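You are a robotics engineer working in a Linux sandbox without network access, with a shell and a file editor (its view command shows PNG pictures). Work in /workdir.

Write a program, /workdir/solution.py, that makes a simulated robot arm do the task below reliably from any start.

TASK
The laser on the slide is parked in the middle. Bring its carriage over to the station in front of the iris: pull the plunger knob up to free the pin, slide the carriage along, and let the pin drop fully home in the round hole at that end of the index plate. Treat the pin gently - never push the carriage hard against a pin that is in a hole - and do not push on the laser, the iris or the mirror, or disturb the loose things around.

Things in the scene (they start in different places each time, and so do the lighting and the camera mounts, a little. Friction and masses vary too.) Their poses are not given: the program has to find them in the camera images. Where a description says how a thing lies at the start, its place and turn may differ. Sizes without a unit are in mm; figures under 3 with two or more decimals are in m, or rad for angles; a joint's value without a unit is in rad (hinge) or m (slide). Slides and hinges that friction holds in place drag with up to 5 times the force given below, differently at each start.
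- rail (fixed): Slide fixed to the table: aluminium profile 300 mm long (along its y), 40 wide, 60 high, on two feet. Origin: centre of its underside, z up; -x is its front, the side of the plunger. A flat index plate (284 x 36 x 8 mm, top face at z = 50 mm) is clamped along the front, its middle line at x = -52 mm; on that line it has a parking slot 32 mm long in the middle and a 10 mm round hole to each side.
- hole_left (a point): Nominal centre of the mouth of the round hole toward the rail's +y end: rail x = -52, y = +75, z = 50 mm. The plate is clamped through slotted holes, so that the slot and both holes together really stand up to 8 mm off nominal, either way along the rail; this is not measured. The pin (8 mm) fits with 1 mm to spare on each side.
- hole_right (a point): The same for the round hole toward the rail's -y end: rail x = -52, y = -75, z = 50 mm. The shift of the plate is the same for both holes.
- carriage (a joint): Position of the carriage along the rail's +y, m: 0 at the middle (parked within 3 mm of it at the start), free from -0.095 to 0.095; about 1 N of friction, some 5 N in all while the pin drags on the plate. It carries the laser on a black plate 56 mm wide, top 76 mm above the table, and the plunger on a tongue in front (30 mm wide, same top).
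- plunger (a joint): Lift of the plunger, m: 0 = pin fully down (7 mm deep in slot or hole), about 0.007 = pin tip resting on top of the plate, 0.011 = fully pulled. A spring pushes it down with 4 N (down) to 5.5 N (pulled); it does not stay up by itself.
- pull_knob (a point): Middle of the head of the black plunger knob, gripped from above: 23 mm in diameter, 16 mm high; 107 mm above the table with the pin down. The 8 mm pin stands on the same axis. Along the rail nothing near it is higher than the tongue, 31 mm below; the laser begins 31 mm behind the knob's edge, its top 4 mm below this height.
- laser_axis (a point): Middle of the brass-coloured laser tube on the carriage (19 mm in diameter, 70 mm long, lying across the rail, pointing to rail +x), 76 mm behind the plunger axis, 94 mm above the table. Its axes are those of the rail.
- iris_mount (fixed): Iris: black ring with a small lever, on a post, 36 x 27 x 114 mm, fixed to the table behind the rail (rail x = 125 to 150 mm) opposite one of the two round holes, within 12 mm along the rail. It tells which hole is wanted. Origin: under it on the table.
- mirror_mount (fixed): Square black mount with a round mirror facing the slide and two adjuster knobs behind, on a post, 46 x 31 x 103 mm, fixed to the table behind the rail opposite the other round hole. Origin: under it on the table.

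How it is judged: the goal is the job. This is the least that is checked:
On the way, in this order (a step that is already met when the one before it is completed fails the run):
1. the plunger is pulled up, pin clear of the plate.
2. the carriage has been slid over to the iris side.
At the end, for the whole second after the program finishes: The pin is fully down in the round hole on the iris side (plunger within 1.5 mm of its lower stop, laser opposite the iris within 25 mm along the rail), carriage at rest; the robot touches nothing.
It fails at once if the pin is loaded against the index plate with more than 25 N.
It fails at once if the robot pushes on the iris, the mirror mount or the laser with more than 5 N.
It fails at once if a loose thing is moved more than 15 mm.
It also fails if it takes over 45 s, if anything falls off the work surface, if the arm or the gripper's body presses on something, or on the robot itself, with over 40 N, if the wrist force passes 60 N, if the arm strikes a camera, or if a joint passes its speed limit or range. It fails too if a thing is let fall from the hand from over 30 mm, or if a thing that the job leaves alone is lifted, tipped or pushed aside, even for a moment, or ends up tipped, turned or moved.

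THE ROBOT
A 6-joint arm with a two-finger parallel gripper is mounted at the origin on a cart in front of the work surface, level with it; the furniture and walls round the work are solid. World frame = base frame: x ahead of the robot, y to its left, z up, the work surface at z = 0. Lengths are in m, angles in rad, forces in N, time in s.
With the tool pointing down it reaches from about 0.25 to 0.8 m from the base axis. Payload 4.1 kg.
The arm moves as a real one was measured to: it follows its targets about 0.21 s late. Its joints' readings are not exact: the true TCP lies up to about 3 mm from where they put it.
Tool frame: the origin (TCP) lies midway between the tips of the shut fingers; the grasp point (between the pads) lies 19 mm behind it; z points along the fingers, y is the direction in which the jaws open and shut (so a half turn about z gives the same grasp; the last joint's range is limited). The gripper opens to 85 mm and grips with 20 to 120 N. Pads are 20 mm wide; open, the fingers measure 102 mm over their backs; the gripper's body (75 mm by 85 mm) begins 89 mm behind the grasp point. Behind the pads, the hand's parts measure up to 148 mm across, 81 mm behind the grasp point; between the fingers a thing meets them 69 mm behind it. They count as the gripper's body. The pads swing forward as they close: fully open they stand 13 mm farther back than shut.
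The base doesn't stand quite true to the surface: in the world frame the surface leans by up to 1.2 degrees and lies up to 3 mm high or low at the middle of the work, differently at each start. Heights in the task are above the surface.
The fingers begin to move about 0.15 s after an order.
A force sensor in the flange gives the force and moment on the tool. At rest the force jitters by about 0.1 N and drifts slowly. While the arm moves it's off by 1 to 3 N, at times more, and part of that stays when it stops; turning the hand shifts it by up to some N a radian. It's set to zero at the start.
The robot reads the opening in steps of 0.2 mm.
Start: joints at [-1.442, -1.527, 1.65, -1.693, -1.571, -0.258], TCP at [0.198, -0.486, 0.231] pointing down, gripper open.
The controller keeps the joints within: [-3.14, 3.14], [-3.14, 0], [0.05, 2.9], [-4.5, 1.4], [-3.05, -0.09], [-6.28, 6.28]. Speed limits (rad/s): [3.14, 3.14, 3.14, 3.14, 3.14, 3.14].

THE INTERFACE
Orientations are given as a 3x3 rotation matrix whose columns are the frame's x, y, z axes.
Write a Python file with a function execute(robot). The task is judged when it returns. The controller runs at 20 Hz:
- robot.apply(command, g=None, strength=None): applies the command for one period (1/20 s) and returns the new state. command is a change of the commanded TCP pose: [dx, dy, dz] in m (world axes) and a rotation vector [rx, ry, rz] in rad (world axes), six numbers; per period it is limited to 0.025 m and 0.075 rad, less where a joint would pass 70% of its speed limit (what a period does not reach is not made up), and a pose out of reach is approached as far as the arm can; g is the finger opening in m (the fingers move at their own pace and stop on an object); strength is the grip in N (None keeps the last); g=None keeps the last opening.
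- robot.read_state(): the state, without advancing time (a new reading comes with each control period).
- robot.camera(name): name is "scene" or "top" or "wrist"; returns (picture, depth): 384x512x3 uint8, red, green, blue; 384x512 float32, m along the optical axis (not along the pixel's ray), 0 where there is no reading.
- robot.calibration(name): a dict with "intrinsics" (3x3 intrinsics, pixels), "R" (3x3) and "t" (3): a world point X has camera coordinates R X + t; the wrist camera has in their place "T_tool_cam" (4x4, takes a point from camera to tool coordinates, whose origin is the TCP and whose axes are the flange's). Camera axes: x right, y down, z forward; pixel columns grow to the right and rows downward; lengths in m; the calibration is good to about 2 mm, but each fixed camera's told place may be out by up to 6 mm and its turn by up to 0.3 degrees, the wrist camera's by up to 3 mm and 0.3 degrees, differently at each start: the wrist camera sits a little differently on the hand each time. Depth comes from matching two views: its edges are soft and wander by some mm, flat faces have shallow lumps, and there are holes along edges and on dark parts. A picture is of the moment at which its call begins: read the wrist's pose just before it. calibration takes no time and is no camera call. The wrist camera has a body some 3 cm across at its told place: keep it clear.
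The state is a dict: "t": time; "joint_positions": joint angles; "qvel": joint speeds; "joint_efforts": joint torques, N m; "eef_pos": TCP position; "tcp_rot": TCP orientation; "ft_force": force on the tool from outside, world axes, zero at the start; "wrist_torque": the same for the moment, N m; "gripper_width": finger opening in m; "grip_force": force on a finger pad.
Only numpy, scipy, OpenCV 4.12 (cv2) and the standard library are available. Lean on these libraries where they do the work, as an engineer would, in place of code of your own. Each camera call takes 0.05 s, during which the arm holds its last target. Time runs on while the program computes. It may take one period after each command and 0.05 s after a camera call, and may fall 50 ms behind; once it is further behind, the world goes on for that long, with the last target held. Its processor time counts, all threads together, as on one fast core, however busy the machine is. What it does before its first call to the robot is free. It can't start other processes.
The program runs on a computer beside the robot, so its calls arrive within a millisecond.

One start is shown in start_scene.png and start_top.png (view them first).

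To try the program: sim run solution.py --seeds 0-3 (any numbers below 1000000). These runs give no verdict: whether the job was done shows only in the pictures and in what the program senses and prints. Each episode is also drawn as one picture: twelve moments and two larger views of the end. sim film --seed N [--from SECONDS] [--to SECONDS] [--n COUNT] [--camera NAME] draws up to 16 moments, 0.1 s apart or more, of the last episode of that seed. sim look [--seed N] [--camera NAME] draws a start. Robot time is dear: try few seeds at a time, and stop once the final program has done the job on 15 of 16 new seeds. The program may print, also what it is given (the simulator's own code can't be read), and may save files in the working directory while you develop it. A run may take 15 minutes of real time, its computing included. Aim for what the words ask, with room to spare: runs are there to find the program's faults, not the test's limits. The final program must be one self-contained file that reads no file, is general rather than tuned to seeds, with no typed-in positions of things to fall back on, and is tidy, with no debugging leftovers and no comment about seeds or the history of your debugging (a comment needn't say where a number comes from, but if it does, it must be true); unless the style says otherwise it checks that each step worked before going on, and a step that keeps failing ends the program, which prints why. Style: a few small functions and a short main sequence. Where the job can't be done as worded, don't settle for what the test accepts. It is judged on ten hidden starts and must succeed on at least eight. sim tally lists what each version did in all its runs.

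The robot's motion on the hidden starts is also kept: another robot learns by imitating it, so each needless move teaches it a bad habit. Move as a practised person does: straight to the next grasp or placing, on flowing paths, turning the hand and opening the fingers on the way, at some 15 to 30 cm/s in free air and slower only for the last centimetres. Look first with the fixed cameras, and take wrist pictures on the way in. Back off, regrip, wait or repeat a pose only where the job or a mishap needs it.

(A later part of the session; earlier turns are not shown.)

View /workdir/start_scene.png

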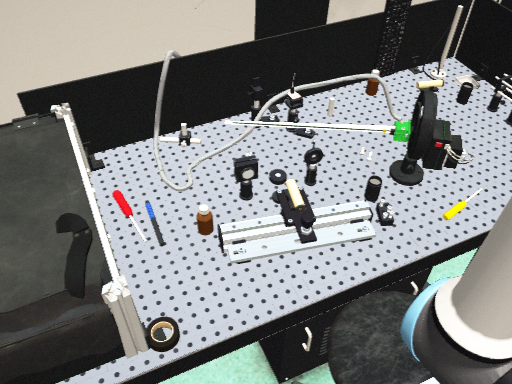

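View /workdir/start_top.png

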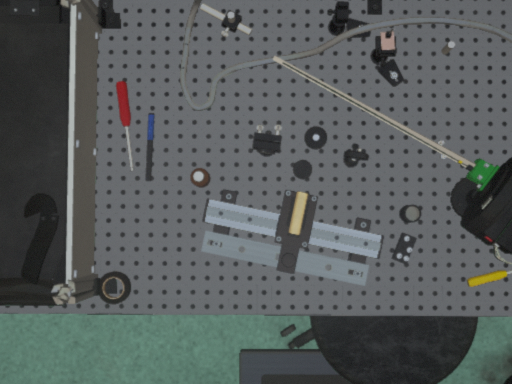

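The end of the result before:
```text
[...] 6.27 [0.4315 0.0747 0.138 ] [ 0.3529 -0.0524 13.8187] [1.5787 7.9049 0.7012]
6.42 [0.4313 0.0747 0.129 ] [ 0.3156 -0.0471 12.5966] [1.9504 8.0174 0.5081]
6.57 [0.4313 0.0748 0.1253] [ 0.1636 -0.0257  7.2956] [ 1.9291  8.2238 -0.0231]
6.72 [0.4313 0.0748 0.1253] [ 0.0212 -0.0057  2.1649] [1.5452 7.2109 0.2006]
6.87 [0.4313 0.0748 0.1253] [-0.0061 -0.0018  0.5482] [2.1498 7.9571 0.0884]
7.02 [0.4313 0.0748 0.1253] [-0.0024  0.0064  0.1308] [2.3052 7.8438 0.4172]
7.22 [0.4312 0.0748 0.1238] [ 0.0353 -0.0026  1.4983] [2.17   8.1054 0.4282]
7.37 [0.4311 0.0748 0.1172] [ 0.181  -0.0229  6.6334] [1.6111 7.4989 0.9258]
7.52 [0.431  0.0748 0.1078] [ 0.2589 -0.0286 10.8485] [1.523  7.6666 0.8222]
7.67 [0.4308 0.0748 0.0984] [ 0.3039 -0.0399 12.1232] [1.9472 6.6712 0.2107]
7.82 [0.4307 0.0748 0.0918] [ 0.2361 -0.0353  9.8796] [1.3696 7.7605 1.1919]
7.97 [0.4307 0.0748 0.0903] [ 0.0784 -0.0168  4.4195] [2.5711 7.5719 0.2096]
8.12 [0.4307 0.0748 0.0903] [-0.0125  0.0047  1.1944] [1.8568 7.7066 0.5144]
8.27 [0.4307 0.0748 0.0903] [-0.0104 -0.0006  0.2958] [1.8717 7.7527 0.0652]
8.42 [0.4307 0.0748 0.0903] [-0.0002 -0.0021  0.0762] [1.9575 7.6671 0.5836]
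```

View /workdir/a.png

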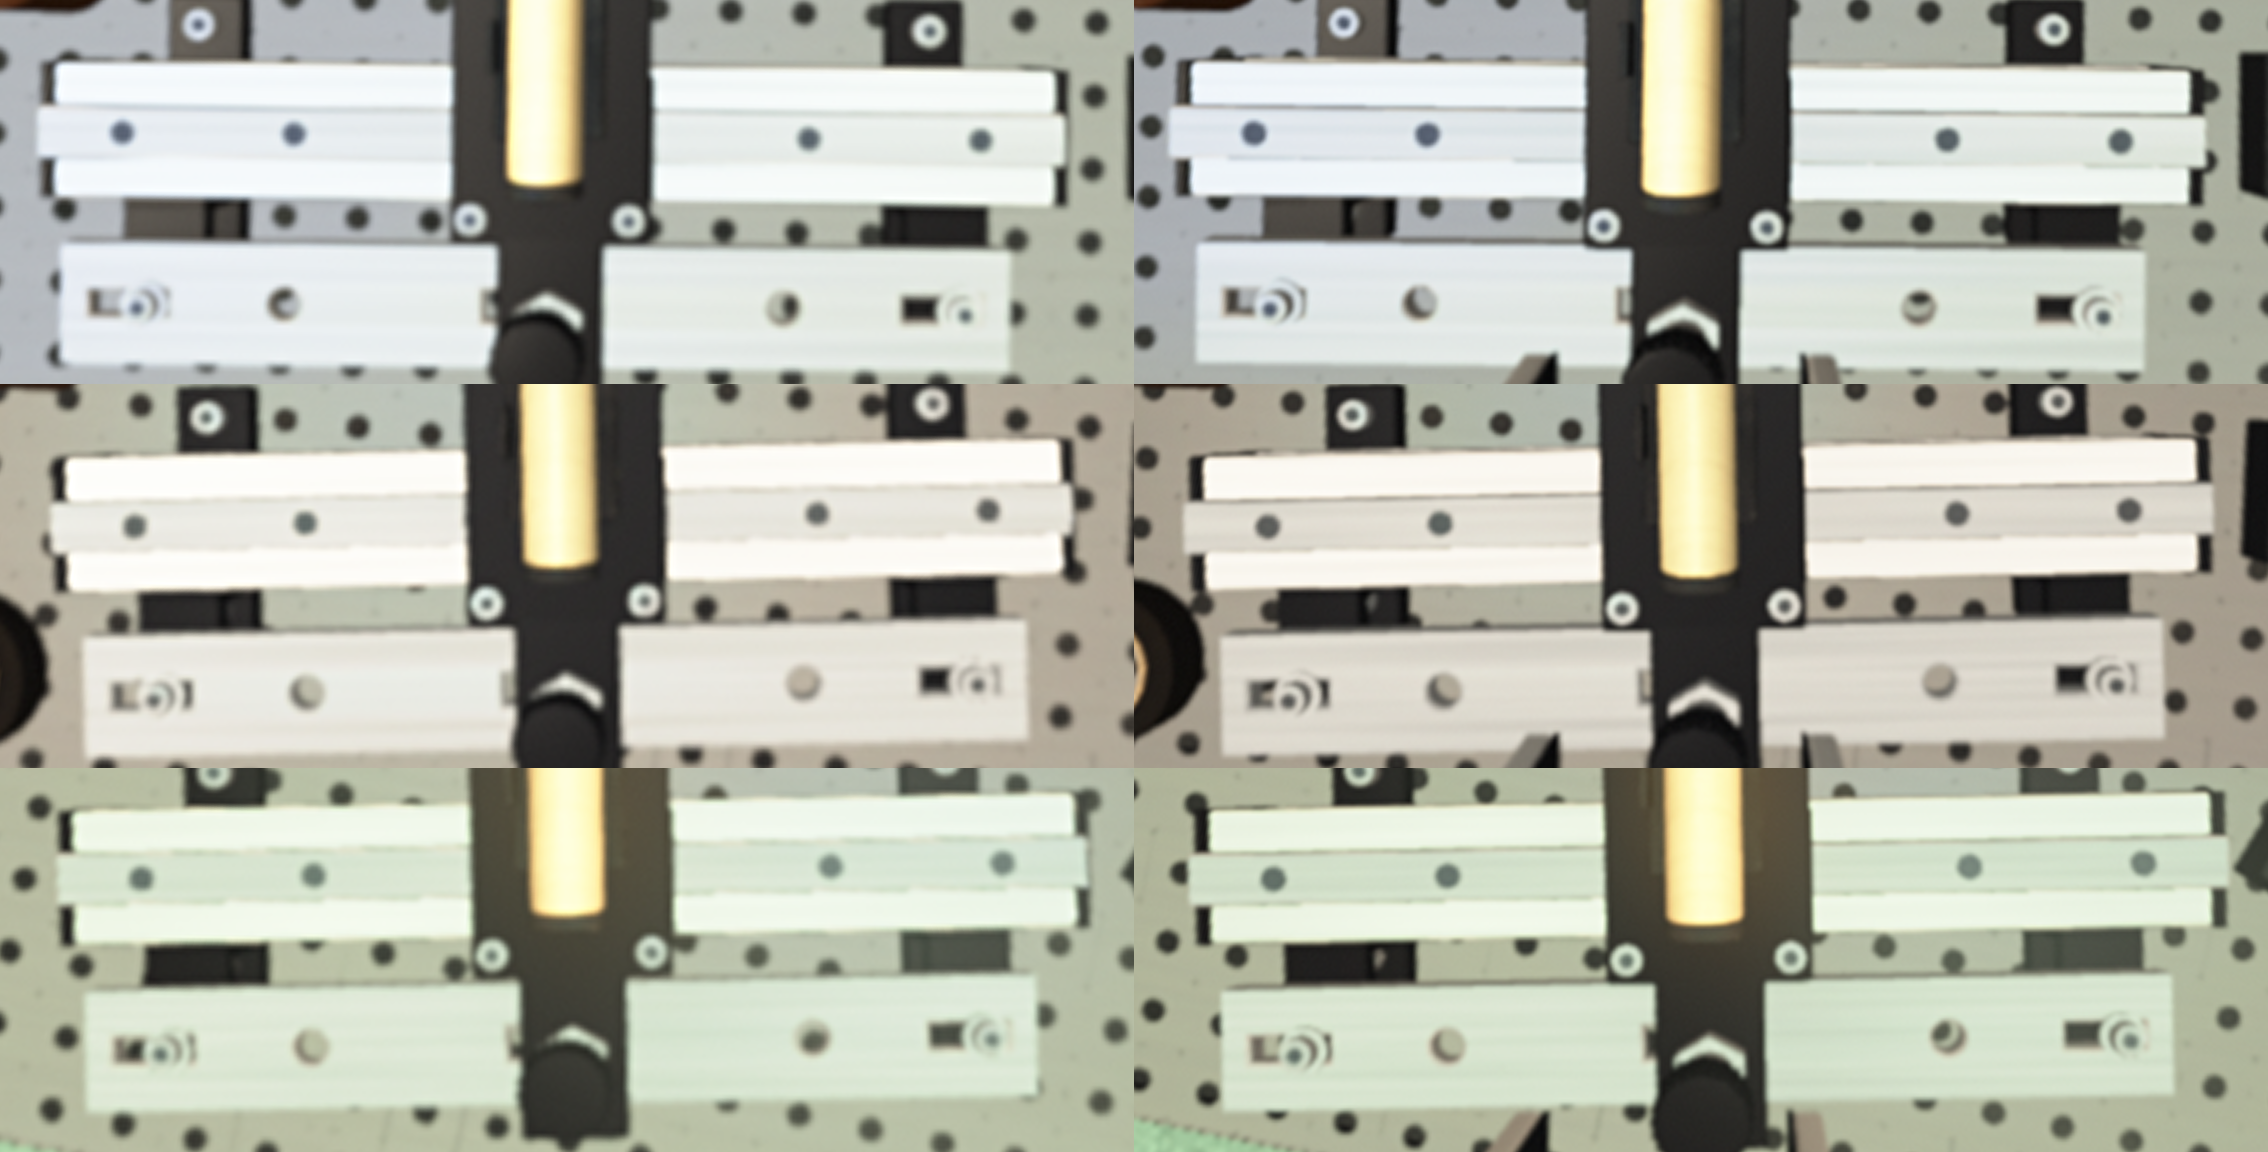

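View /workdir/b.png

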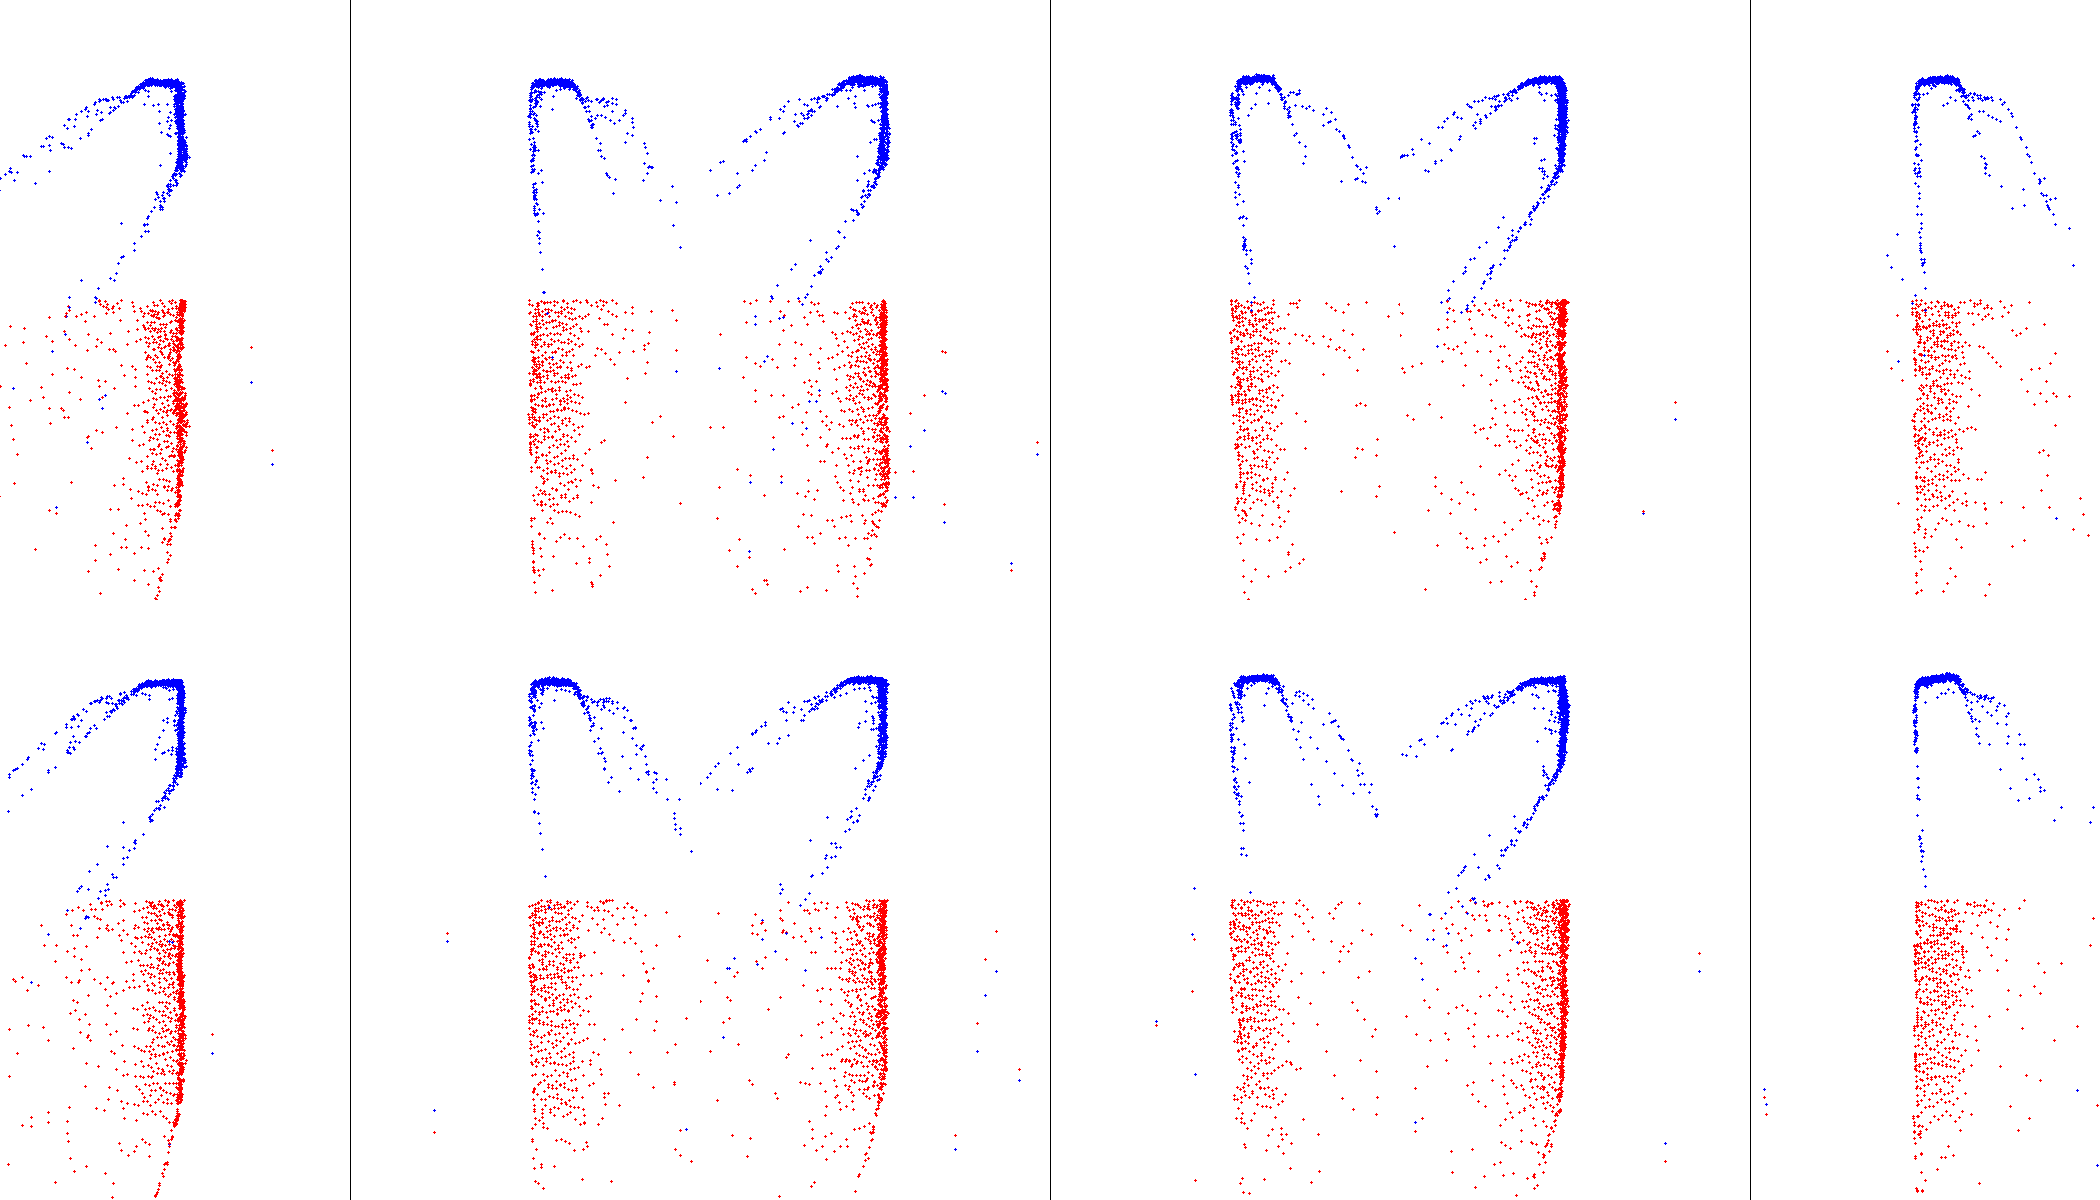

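```bash
cd /workdir; cat > solution.py <<'E'
"""Move the laser carriage to the iris station: pull the plunger, slide, seat the pin.

The top camera finds the slide and tells the iris from the mirror. The wrist camera
measures the round holes against the carriage. The force sensor guards every move in
contact. Poses are 4x4 matrices, lengths are in m, forces in N.
"""
from collections import namedtuple

import cv2
import numpy as np
from scipy.interpolate import BPoly
from scipy.ndimage import gaussian_filter, map_coordinates
from scipy.signal import fftconvolve
from scipy.spatial.transform import Rotation

DT = 0.05

# The slide, in the rail's frame.
PIN_X, HOLE_Y, HOLE_RADIUS, PLATE_Z = -0.052, 0.075, 0.005, 0.050
CARRIAGE_HALF_WIDTH, CARRIAGE_Z = 0.028, 0.076
KNOB_DIAMETER, KNOB_TOP = 0.023, 0.115
PIN_DEPTH = 0.007
MOUNT_X = 0.1375

# The hand.
HAND_DOWN = np.diag([1.0, -1.0, -1.0])  # in the rail's frame: jaws open along the rail
GRASP_Z = 0.091  # TCP above the table
OPENING, GRIP = 0.046, 40.0
LIFT = 0.0095  # between pin clear (7 mm) and the upper stop (11 mm)

# rail: pose with its origin midway between the holes; carriage: pin along its y;
# lift: of the plunger
View = namedtuple("View", "rail carriage lift")


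class Failure(Exception):
    """A step did not work; the message says why."""


# ---------------------------------------------------------------- geometry

def pose(rotation, position):
    return np.vstack([np.c_[rotation, position], [0, 0, 0, 1]])


def transform(frame, points):
    return np.asarray(points) @ frame[:3, :3].T + frame[:3, 3]


def planar(x, y, yaw=0.0):
    return pose(Rotation.from_euler("z", yaw).as_matrix(), [x, y, 0])


def ease(u):
    u = np.clip(u, 0, 1)
    return u * u * (3 - 2 * u)


# ---------------------------------------------------------------- seeing

def point_cloud(depth, intrinsics):
    v, u = np.nonzero(depth)
    rays = np.c_[u, v, np.ones(len(u))] @ np.linalg.inv(intrinsics).T
    return rays * depth[v, u, None]


def table_frame(points):
    """The points' own frame, raised and tilted to lie on the table."""
    points = points[::11]
    basis = np.c_[points[:, :2], np.ones(len(points))]
    plane = np.zeros(3)
    for tolerance in (0.025, 0.01, 0.005, 0.003, 0.002):
        near = np.abs(basis @ plane - points[:, 2]) < tolerance
        if near.sum() < 500:
            raise Failure("the table is not in view")
        plane = np.linalg.lstsq(basis[near], points[near, 2], rcond=None)[0]
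    tilt, _ = Rotation.align_vectors([[-plane[0], -plane[1], 1]], [[0, 0, 1]])
    return pose(tilt.as_matrix(), [0, 0, plane[2]])


def slide_heights(x, y):
    """Height of the parked slide over points of the rail's frame."""
    heights = np.zeros(x.shape, np.float32)
    for x0, x1, half_width, top in ((-0.020, 0.020, 0.150, 0.060),  # profile
                                    (-0.070, -0.034, 0.142, PLATE_Z),  # index plate
                                    (-0.067, 0.0, 0.015, CARRIAGE_Z),  # tongue
                                    (-0.028, 0.060, CARRIAGE_HALF_WIDTH, CARRIAGE_Z),
                                    (-0.011, 0.059, 0.0095, 0.103)):  # laser
        heights[(x > x0) & (x < x1) & (np.abs(y) < half_width)] = top
    heights[np.hypot(x - PIN_X, y) < KNOB_DIAMETER / 2] = KNOB_TOP
    return heights


def find_rail(points):
    """Rough pose of the rail: match the slide's shape to a height map of the table."""
    cell, reach = 0.005, 33
    table = table_frame(points)
    points = transform(np.linalg.inv(table), points)
    points = points[points[:, 2] > -0.01]
    corner = points[:, :2].min(axis=0) - reach * cell
    cells = np.rint((points[:, :2] - corner) / cell).astype(int)
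    heights = np.zeros(cells.max(axis=0) + reach, np.float32)
    np.maximum.at(heights, tuple(cells.T), np.minimum(points[:, 2], 0.12).astype(np.float32))
    x, y = np.mgrid[-reach:reach + 1, -reach:reach + 1] * cell
    matches = []
    for yaw in np.radians(np.arange(-60, 61, 3)):
        c, s = np.cos(yaw), np.sin(yaw)
        shape = slide_heights(c * x + s * y, c * y - s * x)
        _, score, _, place = cv2.minMaxLoc(cv2.matchTemplate(heights, shape, cv2.TM_CCOEFF_NORMED))
        matches.append((score, yaw, place[::-1]))
    score, yaw, place = max(matches)
    if score < 0.6:
        raise Failure(f"the slide was not found (best match {score:.2f})")
    return table @ planar(*(corner + (np.array(place) + reach) * cell), yaw)


def find_iris_side(points, rail):
    """+1 or -1 along the rail's y: the iris ring is far less bulky than the mirror mount."""
    x, y, z = transform(np.linalg.inv(rail), points).T
    heads = (np.abs(x - MOUNT_X) < 0.04) & (z > 0.07) & (z < 0.125)
    bulk = {side: np.sum(heads & (np.abs(y - side * HOLE_Y) < 0.045)) for side in (1, -1)}
    side = min(bulk, key=bulk.get)
    if bulk[-side] < max(1.3 * bulk[side], 100):
        raise Failure("the iris cannot be told from the mirror")
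    return side


def survey(robot):
    """Rough rail pose and iris side, from the top camera."""
    calibration = robot.calibration("top")
    camera = np.linalg.inv(pose(calibration["R"], calibration["t"]))
    points = transform(camera, point_cloud(robot.camera("top")[1], calibration["intrinsics"]))
    rail = find_rail(points)
    return rail, find_iris_side(points, rail)


class WristPicture:
    """One wrist picture and the pose from which it was taken."""

    def __init__(self, robot):
        calibration, state = robot.calibration("wrist"), robot.read_state()
        colour, depth = robot.camera("wrist")
        self.grey = cv2.cvtColor(colour, cv2.COLOR_RGB2GRAY).astype(float)
        self.intrinsics = calibration["intrinsics"]
        self.tool = pose(state["tcp_rot"], state["eef_pos"])
        self.camera = self.tool @ calibration["T_tool_cam"]
        self.cloud = point_cloud(depth, self.intrinsics)

    def points(self, frame):
        return transform(np.linalg.inv(frame) @ self.camera, self.cloud)

    def brightness(self, frame, x, y, z):
        """The picture resampled on a grid of the frame's plane at height z."""
        grid = np.stack([x, y, np.full(x.shape, z)], axis=-1)
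        pixels = transform(np.linalg.inv(self.camera) @ frame, grid) @ self.intrinsics.T
        rows, columns = pixels[..., 1] / pixels[..., 2], pixels[..., 0] / pixels[..., 2]
        return map_coordinates(self.grey, [rows, columns], order=1, mode="nearest")


def jaw_offset(picture):
    """Where the wrist camera sees the middle of the open jaws along the tool's y."""
    x, y, z = picture.points(picture.tool).T
    pads = y[(np.abs(x - 0.005) < 0.01) & (z > -0.04) & (z < -0.015) & (np.abs(y) < 0.04)]
    if min(np.sum(pads < 0), np.sum(pads > 0)) < 50:
        raise Failure("the wrist camera does not see the fingers")
    return (np.percentile(pads[pads < 0], 80) + np.percentile(pads[pads > 0], 15)) / 2


def find_knob(picture, rail, near_y, radius):
    """Middle of the knob's top face in the rail's frame, to a mm or two sideways."""
    points = picture.points(rail)
    x, y, z = points.T
    top = points[(np.hypot(x - PIN_X, y - near_y) < radius) & (np.abs(z - KNOB_TOP - 0.004) < 0.011)]
    if len(top) < 30:
        raise Failure("the wrist camera does not see the knob")
    return np.median(top, axis=0)


def find_hole(picture, rail, near):
    """Centre of the round hole: the circle on which the picture brightens outward."""
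    cell = 0.00025
    x, y = np.mgrid[-0.014:0.014:cell, -0.022:0.022:cell] + np.reshape(near, (2, 1, 1))
    slope = np.array(np.gradient(gaussian_filter(picture.brightness(rail, x, y, PLATE_Z), 1)))
    slope /= np.hypot(*slope) + 2.0
    spokes = np.mgrid[-26:27, -26:27] * cell
    radius = np.hypot(*spokes) + 1e-9
    ring = np.exp(-0.5 * ((radius - HOLE_RADIUS) / 0.0004) ** 2)
    kernel = -spokes / radius * ring / ring.sum()
    score = fftconvolve(slope, kernel, "same", axes=(1, 2)).sum(axis=0)
    if score.max() < 0.2:
        raise Failure("a round hole of the index plate was not found")
    return np.array([x.flat[score.argmax()], y.flat[score.argmax()]])


def find_carriage(picture, rail, near_y):
    """Carriage along the rail's y, from its black edges against the bright profile."""
    cell = 0.0001
    x, y = np.mgrid[-0.012:0.012:0.001, near_y - 0.035:near_y + 0.035:cell]
    profile = picture.brightness(rail, x, y, CARRIAGE_Z).mean(axis=0)
    slope = gaussian_filter(profile, 6, order=1)
    half = round(CARRIAGE_HALF_WIDTH / cell)
    return y[0, half + np.argmax(slope[2 * half:] - slope[:-2 * half])]


def measure_slide(picture, rail, near_y, radius):
    """Exact View of the slide while both round holes are uncovered."""
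    rail = rail @ table_frame(picture.points(rail))
    knob = find_knob(picture, rail, near_y, radius)
    left, right = (find_hole(picture, rail, knob[:2] + [0, side * HOLE_Y]) for side in (1, -1))
    span = left - right
    if abs(np.linalg.norm(span) - 2 * HOLE_Y) > 0.002:
        raise Failure("the two round holes were not found at their spacing")
    shift = planar(*(left + right) / 2, np.arctan2(-span[0], span[1])) @ planar(-PIN_X, 0)
    knob = transform(np.linalg.inv(shift), knob)
    return View(rail @ shift, find_carriage(picture, rail @ shift, knob[1]), knob[2] - KNOB_TOP)
E
cat > t1.py <<'E'
import pickle,glob,time,numpy as np
from solution import *
np.set_printoptions(precision=4,suppress=True)
class F:
    def __init__(s,st,im,cal): s.st,s.im,s.cal=st,im,cal
    def calibration(s,n): return s.cal
    def read_state(s): return s.st
    def camera(s,n): return s.im
if __name__=='__main__':
  for n in range(6):
    d=pickle.load(open(f'data/s{n}.pkl','rb')); t=time.process_time(); r,side=survey(F(0,d['top'][:2],d['top'][2])); print(time.process_time()-t,r[:3,3],side)
  for fn in sorted(glob.glob('data/w*.pkl')):
    d=pickle.load(open(fn,'rb'))
    for s,img,dep in d['shots']:
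        t=time.process_time();p=WristPicture(F(s,(img,dep),d['cal'])); v=measure_slide(p,pose(d['R'],d['o']),0,.02 ); j=jaw_offset(p); t=time.process_time()-t
        y,x=np.meshgrid(np.arange(-.15,.15,.0001),np.arange(-.064,-.04,.001)); pr=np.median(p.brightness(v.rail,x,y,.05),0); g=gaussian_filter(pr,6,order=1)
        e=y[0,g[:150].argmax()],y[0,-150+g[-150:].argmin()]
        h=[find_hole(p,v.rail,[PIN_X,k*.075])[1] for k in(1,-1)]
        print(f'{t:.3f}',v.rail[:3,3],f'yaw {np.degrees(np.arctan2(v.rail[1,0],v.rail[0,0])):.2f} car {v.carriage*1e3:.2f} lift {v.lift*1e3:.2f} jaw {j*1e3:.2f} ends',np.array(e)*1e3,np.array(h)*1e3)
E
OMP_NUM_THREADS=1 OPENBLAS_NUM_THREADS=1 python3 t1.py
```

```text
0.22277965599999994 [ 0.5022  0.1214 -0.0018] -1
0.08311918900000004 [0.4749 0.1626 0.0023] 1
0.08202139899999983 [ 0.4969  0.0658 -0.0026] 1
0.08111142500000001 [ 0.4785  0.0862 -0.0058] 1
0.08477569699999998 [0.4891 0.1145 0.0018] 1
0.09148208899999988 [ 0.4726  0.1557 -0.0058] -1
0.087 [ 0.4952  0.1268 -0.0019] yaw 1.52 car -7.64 lift 0.75 jaw 1.11 ends [-142.5  141.9] [ 74.75 -74.75]
0.109 [ 0.4951  0.1264 -0.0018] yaw 1.43 car -7.43 lift 0.74 jaw 1.03 ends [-142.7  142. ] [ 75. -75.]
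0.046 [ 0.4954  0.1262 -0.0017] yaw 1.33 car -7.22 lift 0.67 jaw 1.16 ends [-142.7  141.9] [ 74.75 -74.75]
0.053 [ 0.4956  0.1261 -0.0016] yaw 1.42 car -7.22 lift 0.80 jaw 1.04 ends [-142.6  142. ] [ 74.75 -74.75]
0.046 [ 0.4958  0.126  -0.0016] yaw 1.52 car -7.13 lift 0.73 jaw -0.72 ends [-142.5  142.1] [ 74.75 -74.75]
0.050 [0.4661 0.1687 0.0056] yaw 7.06 car -6.16 lift 0.09 jaw 1.87 ends [-141.6  141.5] [ 74.5 -74.5]
0.062 [0.4661 0.1688 0.0057] yaw 7.16 car -5.97 lift 0.23 jaw 1.73 ends [-141.7  141.4] [ 74.5 -74.5]
0.049 [0.4664 0.1683 0.0055] yaw 7.06 car -5.96 lift 0.08 jaw 1.81 ends [-141.6  141.3] [ 74.5 -74.5]
0.045 [0.4668 0.1678 0.0053] yaw 7.06 car -5.71 lift 0.15 jaw 1.80 ends [-141.4  148.9] [ 74.5  -74.25]
0.035 [0.467  0.1676 0.0052] yaw 7.06 car -5.73 lift 0.20 jaw -0.78 ends [-141.4  145.3] [ 74.25 -74.25]
0.043 [ 0.479   0.088  -0.0003] yaw 12.96 car -5.46 lift 1.01 jaw -1.23 ends [-142.2  143.3] [ 75.5 -75.5]
0.042 [ 0.4789  0.0881 -0.0002] yaw 12.96 car -5.53 lift 0.92 jaw -1.21 ends [-142.4  143.2] [ 75.25 -75.5 ]
0.047 [ 0.4793  0.0879 -0.    ] yaw 13.05 car -5.58 lift 1.01 jaw -1.31 ends [-142.3  143. ] [ 75.25 -75.25]
0.045 [0.4796 0.0877 0.0001] yaw 13.06 car -5.51 lift 1.14 jaw -1.04 ends [-142.4  143.1] [ 75.   -75.25]
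0.100 [0.4797 0.0875 0.0003] yaw 13.06 car -5.50 lift 0.93 jaw 0.51 ends [-142.3  143. ] [ 75. -75.]
```

```bash
cd /workdir; cat >> solution.py <<'E'


# ---------------------------------------------------------------- moving

class Arm:
    """The robot, its commanded TCP pose and its recent force readings."""

    def __init__(self, robot):
        self.robot, self.state = robot, robot.read_state()
        self.target = self.pose
        self.forces, self.zero = [self.state["ft_force"]], np.zeros(3)

    @property
    def pose(self):
        return pose(self.state["tcp_rot"], self.state["eef_pos"])

    @property
    def force(self):
        return self.forces[-1] - self.zero

    def mean_force(self, count=4):
        return np.mean(self.forces[-count:], axis=0) - self.zero

    def tare(self):
        self.zero = self.zero + self.mean_force()

    def step(self, target=None, opening=None):
        target = self.target if target is None else target
        turn = Rotation.from_matrix(target[:3, :3] @ self.target[:3, :3].T).as_rotvec()
        self.state = self.robot.apply(np.r_[target[:3, 3] - self.target[:3, 3], turn], opening, GRIP)
        self.target = target
        self.forces.append(self.state["ft_force"])

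    def follow(self, path, stop=None, opening=None):
        """Run along the poses; halt where the arm is and return False if stop(force)."""
        for target in path:
            self.step(target, opening)
            if stop and stop(self.force):
                self.step(self.pose)
                return False
        return True

    def line(self, goal, duration, settle=0.0):
        """Smooth straight path to the goal, held there while the lagging arm catches up."""
        count = round(duration / DT)
        shares = ease(np.arange(1, count + round(settle / DT) + 1) / count)
        return [blend(self.target, goal, share) for share in shares]


def blend(start, goal, share):
    turn = Rotation.from_matrix(goal[:3, :3] @ start[:3, :3].T).as_rotvec()
    return pose(Rotation.from_rotvec(share * turn).as_matrix() @ start[:3, :3],
                start[:3, 3] + share * (goal[:3, 3] - start[:3, 3]))


def hand_pose(rail, y, lift=0.0):
    """TCP pose that holds the knob at y along the rail, raised by lift."""
    return rail @ pose(HAND_DOWN, [PIN_X, y, GRASP_Z + lift])


def swoop(start, goal, speed=0.29, speed_up=0.7, slow_down=0.22):
    """One curve that travels high, turns the hand on the way and ends straight down."""
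    above = [goal[:3, 3] - height * goal[:3, 2] for height in (0.17, 0.12)]
    u = np.linspace(0, 1, 600)
    curve = BPoly(np.array([start[:3, 3], *above, goal[:3, 3]])[:, None], [0, 1])
    steps = np.linalg.norm(np.diff(curve(u), axis=0), axis=1)
    along = np.cumsum(steps) - steps / 2
    speeds = np.minimum(speed, np.sqrt(2 * np.minimum(speed_up * along, slow_down * (steps.sum() - along))))
    times = np.r_[0, np.cumsum(steps / speeds)]
    ticks = np.arange(DT, times[-1] + DT, DT)
    return [pose(blend(start, goal, ease(t / (0.75 * times[-1])))[:3, :3], curve(np.interp(t, times, u)))
            for t in ticks]


def harder_than(limit):
    return lambda force: np.linalg.norm(force) > limit


# ---------------------------------------------------------------- the job

def reach_knob(arm, rail):
    """Fly to the knob, correcting the aim from a wrist picture on the way down."""
    rough = hand_pose(rail, 0.0)
    path = swoop(arm.target, rough)
    far = sum(np.linalg.norm(p[:3, 3] - rough[:3, 3]) > 0.085 for p in path)
    arm.follow(path[:far], opening=OPENING)
    picture = WristPicture(arm.robot)
    view = measure_slide(picture, rail, 0.0, 0.035)
    exact = hand_pose(view.rail, view.carriage) @ planar(0, -jaw_offset(picture))
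    correction = exact @ np.linalg.inv(rough)
    rest = path[far:]
    rest = [blend(p, correction @ p, ease(i / (0.6 * len(rest)))) for i, p in enumerate(rest, 1)]
    arm.tare()
    if not arm.follow(rest + rest[-1:] * 2, harder_than(12)):
        raise Failure("the hand met something on its way to the knob")
    return view


def grip_knob(arm):
    arm.tare()
    for _ in range(30):
        width = arm.state["gripper_width"]
        arm.step(opening=0.0)
        if arm.state["grip_force"] > GRIP / 2 and abs(arm.state["gripper_width"] - width) < 0.0003:
            break
    if abs(arm.state["gripper_width"] - KNOB_DIAMETER) > 0.003:
        raise Failure(f"the fingers closed to {arm.state['gripper_width'] * 1000:.0f} mm, not on the knob")


def moved(start, rail, along=0.0, up=0.0):
    return pose(start[:3, :3], start[:3, 3] + rail[:3, :3] @ [0, along, up])


def pull_pin(arm, parked):
    """Lift the knob and return the View with the pin seen to be clear of the plate."""
    arm.follow(arm.line(moved(arm.target, parked.rail, up=LIFT), 0.45, settle=0.25), harder_than(20))
    view = measure_slide(WristPicture(arm.robot), parked.rail, parked.carriage, 0.009)
    print("parked", parked.carriage, parked.lift, "pulled", view.carriage, view.lift, (view.rail - parked.rail)[:3, 3])
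    if view.lift - parked.lift < PIN_DEPTH + 0.0005:
        raise Failure("the pin did not come clear of the plate")
    return view


def slide_to(arm, goal, duration):
    if not arm.follow(arm.line(goal, duration, settle=0.15), harder_than(20)):
        raise Failure("the carriage does not slide freely")


def seat_pin(arm, rail):
    """Let the pin down; if it lands on the plate, lift it and try a little to either side."""
    over_hole = arm.target
    for offset in (0.0, 0.0012, -0.0012, 0.0024, -0.0024, 0.0036, -0.0036):
        raised = moved(over_hole, rail, along=offset)
        if offset:
            slide_to(arm, raised, 0.3)
        if arm.follow(arm.line(moved(raised, rail, up=0.001 - LIFT), 0.9, settle=0.15), lambda f: f[2] > 1.5):
            return
        arm.follow(arm.line(raised, 0.3, settle=0.15))
    raise Failure("the pin does not find the round hole")


def let_go(arm, rail):
    for _ in range(20):
        arm.step(opening=OPENING)
        if arm.state["gripper_width"] > KNOB_DIAMETER + 0.008:
            break
    else:
        raise Failure("the fingers do not open")
    arm.follow(arm.line(moved(arm.target, rail, up=0.07), 0.7, settle=0.2))


def check_seated(arm, parked, hole_y):
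    picture = WristPicture(arm.robot)
    rail = parked.rail @ table_frame(picture.points(parked.rail))
    lift = find_knob(picture, rail, hole_y, 0.015)[2] - KNOB_TOP - parked.lift
    miss = find_carriage(picture, rail, hole_y) - hole_y
    print("end", lift, miss)
    if lift > 0.0015 or abs(miss) > 0.004:
        raise Failure(f"the pin is not home: {lift * 1000:.1f} mm up, {miss * 1000:.1f} mm beside the hole")


def execute(robot):
    try:
        rail, side = survey(robot)
        arm = Arm(robot)
        parked = reach_knob(arm, rail)
        grip_knob(arm)
        pulled = pull_pin(arm, parked)
        slide_to(arm, moved(arm.target, pulled.rail, along=side * HOLE_Y - pulled.carriage), 1.0)
        seat_pin(arm, pulled.rail)
        let_go(arm, pulled.rail)
        check_seated(arm, parked, side * HOLE_Y)
        print("The pin is home in the hole on the iris side.")
    except Failure as failure:
        print(f"Stopped: {failure}.")
E
cat > harness.txt <<'E'

import pickle as _pk
_execute=execute
class _Rec:
    def __init__(s,r): s.r=r; s.log=[]; s.shots=[]; s.cmd=None
    def apply(s,c,g=None,strength=None):
        if s.cmd is None: s.cmd=s.r.read_state()['eef_pos'].copy()
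        st=s.r.apply(c,g,strength); s.cmd=s.cmd+c[:3]; s.log.append((s.cmd,g,st)); return st
    def read_state(s): return s.r.read_state()
    def calibration(s,n): return s.r.calibration(n)
    def camera(s,n):
        st=s.r.read_state(); im=s.r.camera(n); s.shots.append((n,st,im,s.r.calibration(n))); return im
def execute(robot):
    r=_Rec(robot)
    try: _execute(r)
    finally:
        tag=int(abs(r.shots[0][3]['t'][0]*1e6))%100000; print('tag',tag)
        _pk.dump((r.log,r.shots),open(f'data/r{tag}.pkl','wb'))
E
cat > show.py <<'E'
import pickle,sys,numpy as np
np.set_printoptions(precision=2,suppress=True,floatmode='fixed',linewidth=200)
log,shots=pickle.load(open(f'data/r{sys.argv[1]}.pkl','rb')); t0=float(sys.argv[2])
R=log[-1][2]['tcp_rot']@np.diag([1,-1,-1]); i=next(i for i,l in enumerate(log) if l[1]==0); o=log[i][0]; f0=np.mean([l[2]['ft_force'] for l in log[i-4:i]],0)
print([round(s[1]['t'],2) for s in shots])
for c,g,s in log:
    if s['t']>t0: print(f"{s['t']:.2f}",(c-o)@R*1e3,(s['eef_pos']-o)@R*1e3,(s['ft_force']-f0)@R,g,f"{s['gripper_width']*1e3:.1f} {s['grip_force']:.0f}")
E
cat solution.py harness.txt > dev.py; sim run dev.py --seeds 0-1
```

```text
seed 0: ran (5.96 s, 0.56 s of it while the program computed)
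  peaks (forces smoothed over 0.04 s; joint_speed as a share of its limit): {'wrist_N': 9.51, 'joint_speed': 0.27}
  printed:
    Stopped: the fingers closed to 20 mm, not on the knob.
    tag 20043
seed 1: ran (9.54 s, 0.24 s of it while the program computed)
  peaks (forces smoothed over 0.04 s; joint_speed as a share of its limit): {'wrist_N': 7.88, 'joint_speed': 0.25}
  printed:
    parked -0.006699178378777752 0.0011568293819079617 pulled -0.005600000000000008 0.009554794520974144 [ 0.0005112  -0.00110113  0.00042513]
    end -9.387174339087201e-05 -0.0013999999999999985
    The pin is home in the hole on the iris side.
    tag 13870
seed 0 drawn, picture: /workdir/pics/film_11_0.png
seed 1 drawn, picture: /workdir/pics/film_11_1.png
2 run
```

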